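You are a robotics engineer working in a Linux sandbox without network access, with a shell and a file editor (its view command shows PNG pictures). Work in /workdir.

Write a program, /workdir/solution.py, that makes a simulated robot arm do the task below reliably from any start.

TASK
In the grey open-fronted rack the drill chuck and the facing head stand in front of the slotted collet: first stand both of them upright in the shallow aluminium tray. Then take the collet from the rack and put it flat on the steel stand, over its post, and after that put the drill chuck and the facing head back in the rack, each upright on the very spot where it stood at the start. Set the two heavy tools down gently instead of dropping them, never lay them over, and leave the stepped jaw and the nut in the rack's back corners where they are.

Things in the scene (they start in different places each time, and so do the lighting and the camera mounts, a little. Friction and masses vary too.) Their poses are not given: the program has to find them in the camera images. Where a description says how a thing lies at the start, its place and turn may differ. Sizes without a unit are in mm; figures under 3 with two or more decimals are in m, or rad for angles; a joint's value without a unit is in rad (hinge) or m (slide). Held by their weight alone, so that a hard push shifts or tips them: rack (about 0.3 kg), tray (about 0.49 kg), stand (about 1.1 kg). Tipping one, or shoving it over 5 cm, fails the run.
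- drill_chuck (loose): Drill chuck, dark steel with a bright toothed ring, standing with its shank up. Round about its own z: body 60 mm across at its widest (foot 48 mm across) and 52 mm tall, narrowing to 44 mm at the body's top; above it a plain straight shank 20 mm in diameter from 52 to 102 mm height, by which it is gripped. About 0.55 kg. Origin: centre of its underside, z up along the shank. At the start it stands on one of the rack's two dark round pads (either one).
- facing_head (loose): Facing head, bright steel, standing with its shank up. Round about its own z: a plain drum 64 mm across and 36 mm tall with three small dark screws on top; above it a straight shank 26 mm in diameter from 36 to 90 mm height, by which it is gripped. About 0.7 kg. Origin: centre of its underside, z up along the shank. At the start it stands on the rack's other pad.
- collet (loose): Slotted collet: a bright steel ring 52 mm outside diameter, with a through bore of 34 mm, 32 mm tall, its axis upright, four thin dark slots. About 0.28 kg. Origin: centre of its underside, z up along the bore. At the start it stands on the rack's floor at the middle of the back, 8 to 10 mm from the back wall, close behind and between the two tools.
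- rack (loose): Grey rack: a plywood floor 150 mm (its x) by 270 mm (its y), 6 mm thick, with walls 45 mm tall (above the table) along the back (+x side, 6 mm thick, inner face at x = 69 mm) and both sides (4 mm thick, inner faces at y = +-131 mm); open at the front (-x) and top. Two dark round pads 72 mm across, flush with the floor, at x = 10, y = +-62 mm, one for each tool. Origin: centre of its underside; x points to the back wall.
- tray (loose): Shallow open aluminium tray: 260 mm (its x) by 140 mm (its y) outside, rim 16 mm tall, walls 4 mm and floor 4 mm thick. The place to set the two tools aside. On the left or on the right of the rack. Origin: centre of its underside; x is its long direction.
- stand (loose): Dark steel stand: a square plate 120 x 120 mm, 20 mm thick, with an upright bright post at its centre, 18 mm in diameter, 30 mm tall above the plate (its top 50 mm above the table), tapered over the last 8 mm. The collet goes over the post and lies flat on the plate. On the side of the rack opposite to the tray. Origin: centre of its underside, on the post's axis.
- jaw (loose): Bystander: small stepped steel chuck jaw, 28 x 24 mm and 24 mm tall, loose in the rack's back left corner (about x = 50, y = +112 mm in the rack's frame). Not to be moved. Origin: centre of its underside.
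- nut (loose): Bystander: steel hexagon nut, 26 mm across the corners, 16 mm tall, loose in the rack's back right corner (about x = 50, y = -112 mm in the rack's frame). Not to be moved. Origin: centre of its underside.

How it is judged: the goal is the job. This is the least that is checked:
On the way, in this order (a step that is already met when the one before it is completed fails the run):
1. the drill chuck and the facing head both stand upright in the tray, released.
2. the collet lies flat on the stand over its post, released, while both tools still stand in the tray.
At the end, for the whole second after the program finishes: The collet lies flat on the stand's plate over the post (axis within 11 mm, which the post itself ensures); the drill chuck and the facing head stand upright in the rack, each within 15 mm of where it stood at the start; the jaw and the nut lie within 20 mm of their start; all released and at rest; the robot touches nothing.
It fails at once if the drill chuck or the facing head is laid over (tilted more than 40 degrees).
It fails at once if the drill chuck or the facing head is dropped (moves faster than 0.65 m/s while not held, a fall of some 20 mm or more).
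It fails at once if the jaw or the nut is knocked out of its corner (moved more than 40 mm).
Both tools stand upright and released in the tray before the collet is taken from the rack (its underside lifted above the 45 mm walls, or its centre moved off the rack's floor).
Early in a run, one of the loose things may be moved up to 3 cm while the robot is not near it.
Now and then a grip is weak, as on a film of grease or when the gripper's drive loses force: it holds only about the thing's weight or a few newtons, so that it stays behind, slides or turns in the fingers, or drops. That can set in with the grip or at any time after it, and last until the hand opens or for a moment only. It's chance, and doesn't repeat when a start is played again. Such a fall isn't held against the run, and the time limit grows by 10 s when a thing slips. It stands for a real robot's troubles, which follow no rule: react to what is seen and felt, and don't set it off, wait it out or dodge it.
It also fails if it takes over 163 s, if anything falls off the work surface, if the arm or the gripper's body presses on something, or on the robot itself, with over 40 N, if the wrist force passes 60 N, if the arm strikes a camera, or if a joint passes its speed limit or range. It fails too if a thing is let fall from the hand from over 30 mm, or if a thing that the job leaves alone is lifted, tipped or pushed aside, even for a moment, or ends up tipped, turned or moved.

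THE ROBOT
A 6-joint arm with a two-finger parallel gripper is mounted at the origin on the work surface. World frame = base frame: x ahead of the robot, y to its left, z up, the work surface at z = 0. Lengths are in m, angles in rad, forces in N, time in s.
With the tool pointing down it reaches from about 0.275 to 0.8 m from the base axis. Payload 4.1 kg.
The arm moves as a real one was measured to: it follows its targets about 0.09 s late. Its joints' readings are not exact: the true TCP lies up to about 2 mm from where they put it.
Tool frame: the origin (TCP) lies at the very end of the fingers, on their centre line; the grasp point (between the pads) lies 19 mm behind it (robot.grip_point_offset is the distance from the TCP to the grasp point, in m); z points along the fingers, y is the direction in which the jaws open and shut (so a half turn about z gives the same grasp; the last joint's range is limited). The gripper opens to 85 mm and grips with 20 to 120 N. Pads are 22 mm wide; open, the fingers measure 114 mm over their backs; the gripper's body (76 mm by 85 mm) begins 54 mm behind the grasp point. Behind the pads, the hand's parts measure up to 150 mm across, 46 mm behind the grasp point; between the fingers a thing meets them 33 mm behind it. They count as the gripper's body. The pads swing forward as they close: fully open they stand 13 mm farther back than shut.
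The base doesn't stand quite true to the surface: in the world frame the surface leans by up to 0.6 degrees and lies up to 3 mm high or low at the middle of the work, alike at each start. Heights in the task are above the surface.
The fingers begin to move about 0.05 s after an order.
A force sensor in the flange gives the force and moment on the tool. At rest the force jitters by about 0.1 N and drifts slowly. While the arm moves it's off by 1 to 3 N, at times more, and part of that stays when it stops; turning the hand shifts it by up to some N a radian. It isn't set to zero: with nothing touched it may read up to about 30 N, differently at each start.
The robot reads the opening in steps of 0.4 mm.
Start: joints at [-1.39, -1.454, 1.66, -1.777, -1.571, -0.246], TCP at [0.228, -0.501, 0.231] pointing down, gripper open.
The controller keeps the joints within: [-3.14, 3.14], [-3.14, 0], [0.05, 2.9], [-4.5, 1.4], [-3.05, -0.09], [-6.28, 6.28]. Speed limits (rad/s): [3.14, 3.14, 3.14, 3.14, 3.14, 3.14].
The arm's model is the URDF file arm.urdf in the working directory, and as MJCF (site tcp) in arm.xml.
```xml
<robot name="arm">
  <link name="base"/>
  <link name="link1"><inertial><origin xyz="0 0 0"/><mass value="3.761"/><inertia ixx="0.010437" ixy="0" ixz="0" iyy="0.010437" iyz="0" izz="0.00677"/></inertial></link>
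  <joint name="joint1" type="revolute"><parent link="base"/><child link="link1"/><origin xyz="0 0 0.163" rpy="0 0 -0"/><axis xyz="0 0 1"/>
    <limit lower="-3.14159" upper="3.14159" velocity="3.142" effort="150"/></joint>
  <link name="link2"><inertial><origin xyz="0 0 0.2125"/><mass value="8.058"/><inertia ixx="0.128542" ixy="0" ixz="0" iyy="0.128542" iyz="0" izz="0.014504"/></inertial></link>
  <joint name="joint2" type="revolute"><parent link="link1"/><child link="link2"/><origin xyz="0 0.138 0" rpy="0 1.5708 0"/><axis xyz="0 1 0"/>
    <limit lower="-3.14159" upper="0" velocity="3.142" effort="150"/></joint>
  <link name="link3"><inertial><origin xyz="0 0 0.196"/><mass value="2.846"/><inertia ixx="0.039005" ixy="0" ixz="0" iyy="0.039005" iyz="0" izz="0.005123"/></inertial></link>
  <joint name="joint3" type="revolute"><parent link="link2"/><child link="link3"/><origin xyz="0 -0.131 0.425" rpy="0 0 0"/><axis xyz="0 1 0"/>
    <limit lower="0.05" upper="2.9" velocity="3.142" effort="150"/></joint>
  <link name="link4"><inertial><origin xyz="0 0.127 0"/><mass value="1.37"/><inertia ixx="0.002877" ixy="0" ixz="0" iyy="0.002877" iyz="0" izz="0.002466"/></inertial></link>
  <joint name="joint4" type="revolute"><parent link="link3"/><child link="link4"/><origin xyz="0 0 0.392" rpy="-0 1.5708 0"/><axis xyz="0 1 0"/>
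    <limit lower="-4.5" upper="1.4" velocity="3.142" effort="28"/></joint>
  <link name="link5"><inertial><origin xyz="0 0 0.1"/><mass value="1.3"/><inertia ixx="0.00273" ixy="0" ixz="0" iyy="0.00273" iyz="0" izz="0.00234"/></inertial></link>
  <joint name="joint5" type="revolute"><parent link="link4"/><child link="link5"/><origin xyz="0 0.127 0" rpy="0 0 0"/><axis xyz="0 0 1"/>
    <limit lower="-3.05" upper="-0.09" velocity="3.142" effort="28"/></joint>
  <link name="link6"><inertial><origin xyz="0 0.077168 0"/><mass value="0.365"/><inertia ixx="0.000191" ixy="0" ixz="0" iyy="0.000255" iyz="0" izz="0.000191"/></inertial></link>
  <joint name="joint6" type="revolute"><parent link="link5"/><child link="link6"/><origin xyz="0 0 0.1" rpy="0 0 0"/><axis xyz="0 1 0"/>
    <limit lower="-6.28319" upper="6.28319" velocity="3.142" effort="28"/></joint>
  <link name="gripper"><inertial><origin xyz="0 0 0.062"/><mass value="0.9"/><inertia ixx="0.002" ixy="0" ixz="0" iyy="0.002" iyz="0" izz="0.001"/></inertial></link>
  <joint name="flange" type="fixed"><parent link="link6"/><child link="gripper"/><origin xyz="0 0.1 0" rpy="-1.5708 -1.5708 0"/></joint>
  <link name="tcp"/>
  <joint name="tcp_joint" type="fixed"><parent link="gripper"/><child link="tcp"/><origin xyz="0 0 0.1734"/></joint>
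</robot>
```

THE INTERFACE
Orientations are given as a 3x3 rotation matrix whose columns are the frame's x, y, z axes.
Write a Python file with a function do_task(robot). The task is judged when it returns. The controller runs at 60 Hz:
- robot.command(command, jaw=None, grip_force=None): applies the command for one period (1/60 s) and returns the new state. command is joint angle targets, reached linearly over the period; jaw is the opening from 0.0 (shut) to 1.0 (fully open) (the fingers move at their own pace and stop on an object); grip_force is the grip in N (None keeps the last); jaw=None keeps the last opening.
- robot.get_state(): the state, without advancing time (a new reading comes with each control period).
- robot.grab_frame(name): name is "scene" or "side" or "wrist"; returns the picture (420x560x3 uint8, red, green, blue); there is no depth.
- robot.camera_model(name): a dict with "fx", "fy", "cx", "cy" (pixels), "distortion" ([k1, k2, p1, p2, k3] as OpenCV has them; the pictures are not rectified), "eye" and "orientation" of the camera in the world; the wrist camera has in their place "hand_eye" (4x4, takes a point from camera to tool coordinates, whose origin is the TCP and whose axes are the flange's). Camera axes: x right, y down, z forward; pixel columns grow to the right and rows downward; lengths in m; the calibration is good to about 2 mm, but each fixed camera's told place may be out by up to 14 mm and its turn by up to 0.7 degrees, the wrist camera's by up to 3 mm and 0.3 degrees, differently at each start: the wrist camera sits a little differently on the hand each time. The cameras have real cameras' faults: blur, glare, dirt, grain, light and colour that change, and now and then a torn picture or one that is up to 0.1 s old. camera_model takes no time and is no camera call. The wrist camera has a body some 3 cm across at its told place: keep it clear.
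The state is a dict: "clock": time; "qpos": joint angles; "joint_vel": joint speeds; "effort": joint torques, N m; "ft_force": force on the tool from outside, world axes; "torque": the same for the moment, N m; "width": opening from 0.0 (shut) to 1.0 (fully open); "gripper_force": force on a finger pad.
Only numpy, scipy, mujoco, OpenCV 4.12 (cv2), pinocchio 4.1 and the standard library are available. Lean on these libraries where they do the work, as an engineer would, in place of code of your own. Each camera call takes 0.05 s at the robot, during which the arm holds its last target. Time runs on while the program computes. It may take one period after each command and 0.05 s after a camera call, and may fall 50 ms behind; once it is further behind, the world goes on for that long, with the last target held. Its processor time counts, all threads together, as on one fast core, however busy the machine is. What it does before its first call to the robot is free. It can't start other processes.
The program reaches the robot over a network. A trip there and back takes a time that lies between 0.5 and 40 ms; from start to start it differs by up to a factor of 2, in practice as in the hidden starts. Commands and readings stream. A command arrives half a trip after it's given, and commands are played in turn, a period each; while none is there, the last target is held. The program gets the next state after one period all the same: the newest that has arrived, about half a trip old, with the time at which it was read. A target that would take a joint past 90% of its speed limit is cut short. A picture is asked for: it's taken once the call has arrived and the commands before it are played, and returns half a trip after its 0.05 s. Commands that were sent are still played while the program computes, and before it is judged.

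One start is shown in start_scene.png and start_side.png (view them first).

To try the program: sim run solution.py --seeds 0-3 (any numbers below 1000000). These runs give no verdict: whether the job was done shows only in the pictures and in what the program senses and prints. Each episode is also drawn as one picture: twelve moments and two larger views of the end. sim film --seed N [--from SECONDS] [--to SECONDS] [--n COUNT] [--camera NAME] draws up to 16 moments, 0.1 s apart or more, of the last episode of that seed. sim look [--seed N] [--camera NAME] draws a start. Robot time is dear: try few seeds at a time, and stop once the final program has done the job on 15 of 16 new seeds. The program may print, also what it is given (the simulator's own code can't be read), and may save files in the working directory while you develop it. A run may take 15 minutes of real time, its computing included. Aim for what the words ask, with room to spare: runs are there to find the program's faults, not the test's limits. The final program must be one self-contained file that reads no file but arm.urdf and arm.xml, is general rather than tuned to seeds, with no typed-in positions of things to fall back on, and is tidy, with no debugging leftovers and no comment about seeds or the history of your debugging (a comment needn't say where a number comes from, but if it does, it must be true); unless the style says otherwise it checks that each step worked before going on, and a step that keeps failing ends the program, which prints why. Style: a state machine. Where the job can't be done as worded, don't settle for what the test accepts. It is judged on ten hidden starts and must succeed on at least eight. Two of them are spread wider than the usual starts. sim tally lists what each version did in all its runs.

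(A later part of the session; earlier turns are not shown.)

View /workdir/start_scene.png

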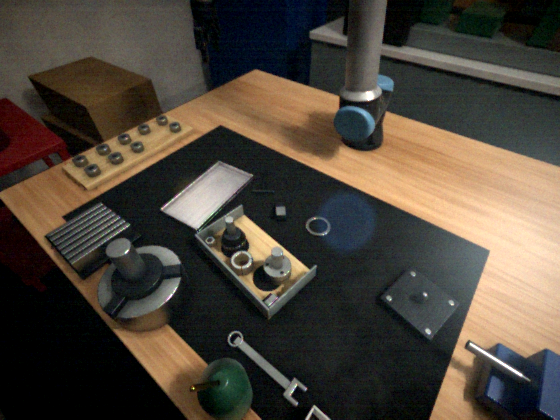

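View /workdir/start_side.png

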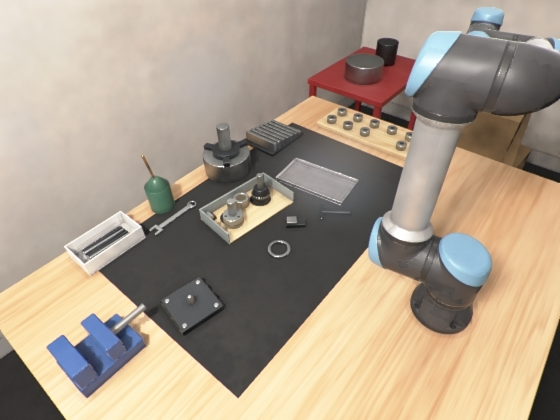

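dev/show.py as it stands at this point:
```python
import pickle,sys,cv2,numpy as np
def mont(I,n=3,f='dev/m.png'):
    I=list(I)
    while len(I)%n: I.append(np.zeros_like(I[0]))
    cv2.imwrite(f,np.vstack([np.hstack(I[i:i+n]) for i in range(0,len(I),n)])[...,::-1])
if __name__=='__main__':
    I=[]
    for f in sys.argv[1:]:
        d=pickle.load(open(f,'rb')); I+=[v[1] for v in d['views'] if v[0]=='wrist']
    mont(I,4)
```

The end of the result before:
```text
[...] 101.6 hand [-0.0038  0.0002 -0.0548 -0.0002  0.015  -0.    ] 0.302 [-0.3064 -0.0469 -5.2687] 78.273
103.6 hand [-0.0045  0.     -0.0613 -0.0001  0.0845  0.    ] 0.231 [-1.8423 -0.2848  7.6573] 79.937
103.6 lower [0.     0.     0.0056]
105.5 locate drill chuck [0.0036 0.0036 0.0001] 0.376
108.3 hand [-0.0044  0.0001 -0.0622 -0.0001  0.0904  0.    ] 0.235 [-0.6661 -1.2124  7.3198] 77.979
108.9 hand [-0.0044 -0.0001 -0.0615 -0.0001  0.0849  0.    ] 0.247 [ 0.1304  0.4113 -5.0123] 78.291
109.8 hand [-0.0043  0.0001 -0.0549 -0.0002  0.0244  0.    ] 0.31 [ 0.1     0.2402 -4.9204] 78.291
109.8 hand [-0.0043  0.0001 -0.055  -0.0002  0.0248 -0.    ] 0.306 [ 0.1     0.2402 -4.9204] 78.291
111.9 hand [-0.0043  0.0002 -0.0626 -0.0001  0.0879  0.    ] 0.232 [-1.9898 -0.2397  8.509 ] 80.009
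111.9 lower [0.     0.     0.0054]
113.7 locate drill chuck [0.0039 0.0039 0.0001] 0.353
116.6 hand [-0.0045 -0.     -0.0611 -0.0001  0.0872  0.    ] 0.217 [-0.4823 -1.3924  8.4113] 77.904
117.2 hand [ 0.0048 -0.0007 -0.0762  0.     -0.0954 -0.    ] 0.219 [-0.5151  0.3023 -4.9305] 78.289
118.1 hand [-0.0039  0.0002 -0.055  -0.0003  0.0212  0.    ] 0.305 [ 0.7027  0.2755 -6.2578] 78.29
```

```bash
cd /workdir; cat > dev/t3.py <<'E'
import sys; sys.path.insert(0,'dev')
from show import *
from full import *
np.set_printoptions(precision=4,suppress=True,linewidth=160)
def draw(im,view,things):
    im=cv2.resize((255*(im/255.)**.7).astype('uint8'),None,fx=2,fy=2,interpolation=cv2.INTER_CUBIC)
    m=cv2.resize(view.clear,None,fx=2,fy=2); im[cv2.Canny((m*255).astype('uint8'),50,100)>0]=(0,255,0)
    for s,p in things:
        for u in view.outline(s,p)[1]:
            if abs(u).max()<2000: cv2.circle(im,tuple(np.rint(u*2+.5).astype(int).tolist()),2,(255,0,0),-1)
    return im
def load(n):
    d=pickle.load(open(f'logs/{n}.pkl','rb')); return d
def view(d,i):
    cam=Camera(d['cams']['wrist']); t,im,T,w,c=d['views'][i]; cam.correction=c
    return View(cam,im,T,closed_fingers(cam,w*.085)) if not T[:3,3].any() else View(cam,im,T)
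def at(d,t): return int(np.argmin([abs(v[0]-t) for v in d['views']]))
def partof(w): return min(PARTS,key=lambda p:abs(p.grip_width-w*.085))
if __name__=='__main__':
    d=load('88241'); I=[]
    for t in (24.5,26.3,52.2,83.5,85,69.5):
        i=at(d,t); v=view(d,i); P=partof(d['views'][i][3]); p,s=fit_in_hand(P,v,.0187*UP); I.append(draw(d['views'][i][1],v,[(P,p)])[280:,340:1060])
    for t,s,p in ((18.6,TRAY,np.array([.4795,.4174,-.0032,0,0,-.17])),(80.6,TRAY,np.array([.4795,.4174,-.0032,0,0,-.17])),(47.6,TRAY,np.array([.4795,.4174,-.0032,0,0,-.17]))):
        i=at(d,t); v=view(d,i); I.append(draw(d['views'][i][1],v,[(s,p)])[40:600,240:960])
    mont(I,3)
E
python3 dev/t3.py
```

View /workdir/dev/m.png

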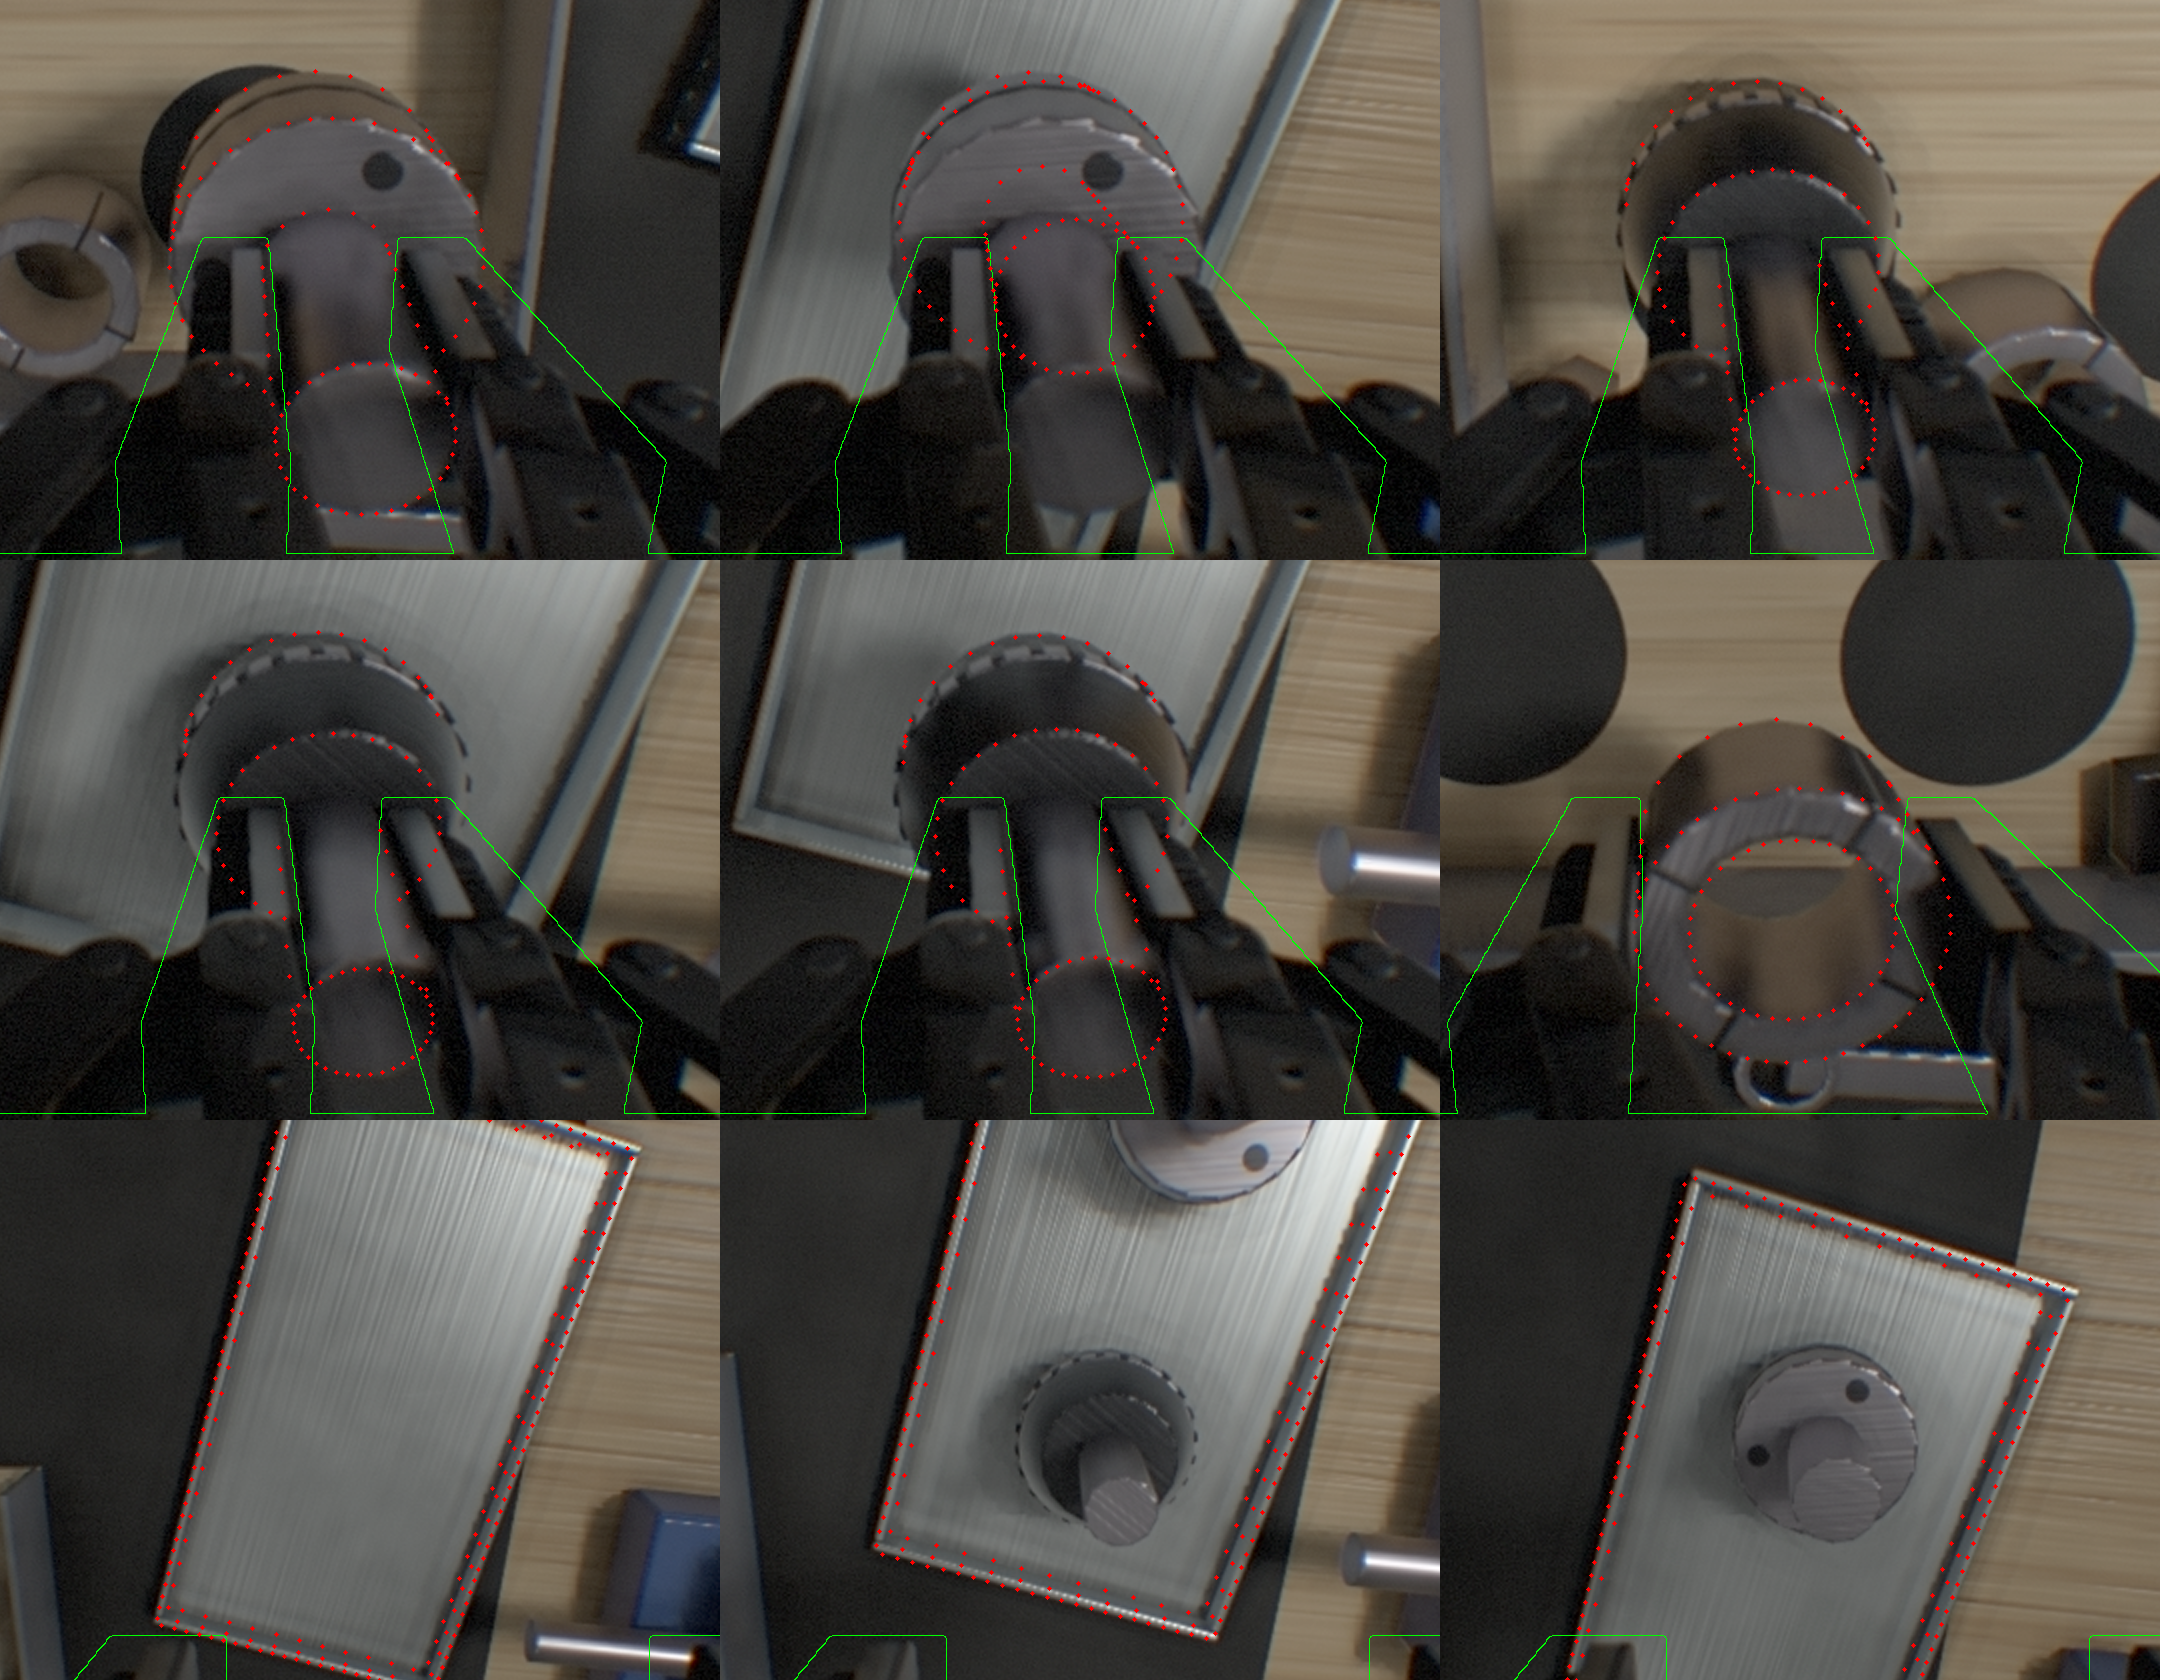

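```bash
cd /workdir; cat > dev/t4.py <<'E'
from t3 import *
import copy
maps={p:0 for p in PARTS}
rs=np.arange(7,35,.5); zs=np.arange(-2,108,1.)
for n,idx in (('88241',(4,5,6)),('39361',(4,5,6)),('72667',(6,7,8)),('54529',(6,7,8))):
    d=load(n); V=[view(d,i) for i in idx]; cam=V[0].camera
    for v in V: v.camera=cam
    g=upright((*d['views'][idx[1]][2][:2,3],0),bearing(-d['views'][idx[1 if idx[0]==4 else 2]][2][:,0]))
    R,s=fit_near(RACK,g,V); R,=align([(RACK,R)],V,calibrate=True); print(R,s,cam.correction)
    for p in PARTS:
        pose,s=best_fit(p,sweep(p,upright(R[:3]+.006*UP),RACK.half_size-.02,V,R[5]),V,ON_FLOOR)
        print('  ',p.name,s,align([(p,pose)],V,slack=ON_TABLE)[0][:3]-pose[:3])
        M=np.zeros((len(zs),len(rs)))
        for i,z in enumerate(zs):
            if z>p.height*1e3+6: break
            for j,r in enumerate(rs):
                c=circle(r,z,40); P=c[:,:3]*MM+pose[:3]
                for v in V:
                    u=v.project(P); a=v.project(P+MM*c[:,3:])-u; a/=np.linalg.norm(a,axis=1)[:,None]
                    M[i,j]-=(sample(v.field,u[None])[0]*doubled(a)).sum()/40/12
        maps[p]=maps[p]+M
from scipy.ndimage import maximum_filter
for p in PARTS:
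    M=maps[p]; k=np.argwhere((M==maximum_filter(M,(7,5)))&(M>.17))
    print(p.name,[(float(rs[j]),float(zs[i]),round(float(M[i,j]),2)) for i,j in k])
E
cd dev; ln -sf ../logs logs; ln -sf . dev; OMP_NUM_THREADS=1 python3 t4.py
```

```text
[ 0.6141  0.1421  0.0019  0.0011 -0.0032  0.1093] 0.623010148063856 [-0.001   0.0012  0.     -0.0002 -0.0012  0.    ]
   drill chuck 0.5190300924164611 [ 0.0001 -0.     -0.0002]
   facing head 0.4890328724708471 [ 0.     -0.0005  0.0007]
   collet 0.452647929845553 [ 0.0002  0.0001 -0.0008]
[ 0.61    0.115   0.0003  0.0013 -0.0028 -0.0753] 0.7548634172505184 [-0.0001 -0.0001 -0.      0.0012 -0.0005 -0.0001]
   drill chuck 0.5454493200833171 [ 0.0001  0.0001 -0.0005]
   facing head 0.4862219715035973 [-0.0006  0.0004 -0.0004]
   collet 0.46333568198845715 [ 0.     -0.     -0.0008]
[ 0.6225 -0.1038  0.0025  0.0001 -0.0032 -0.3234] 0.7647480446648973 [-0.0004 -0.0004 -0.      0.0013  0.0008  0.0004]
   drill chuck 0.552437942279481 [ 0.0001  0.     -0.0001]
   facing head 0.5185035353105318 [ 0.     -0.0004  0.0008]
   collet 0.48476181867313517 [-0.0001 -0.0001  0.0001]
[ 0.5837 -0.0966 -0.0001  0.0014 -0.0027 -0.5893] 0.5896045775551065 [-0.0008 -0.0027 -0.      0.001  -0.0019 -0.0006]
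   drill chuck 0.5267465685470802 [-0.0002 -0.0001  0.0008]
   facing head 0.4617338182099106 [0.0002 0.0001 0.    ]
   collet 0.44344032760928 [ 0.0001  0.0001 -0.0002]
drill chuck [(31.5, -2.0, 0.17), (28.5, 8.0, 0.27), (33.5, 9.0, 0.18), (27.5, 26.0, 0.29), (31.5, 28.0, 0.33), (30.0, 36.0, 0.3), (25.5, 41.0, 0.36), (28.5, 50.0, 0.17), (22.5, 53.0, 0.36), (10.0, 59.0, 0.25), (10.5, 80.0, 0.29), (21.5, 80.0, 0.2), (9.5, 102.0, 0.58)]
facing head [(32.0, 3.0, 0.23), (33.0, 26.0, 0.32), (31.0, 36.0, 0.4), (13.0, 37.0, 0.26), (13.0, 50.0, 0.21), (12.5, 90.0, 0.43)]
collet [(11.5, 3.0, 0.22), (25.5, 3.0, 0.3), (16.0, 7.0, 0.36), (31.0, 10.0, 0.18), (14.5, 14.0, 0.36), (22.0, 15.0, 0.23), (15.5, 22.0, 0.33), (11.5, 24.0, 0.19), (17.5, 32.0, 0.54), (24.5, 32.0, 0.41)]
```

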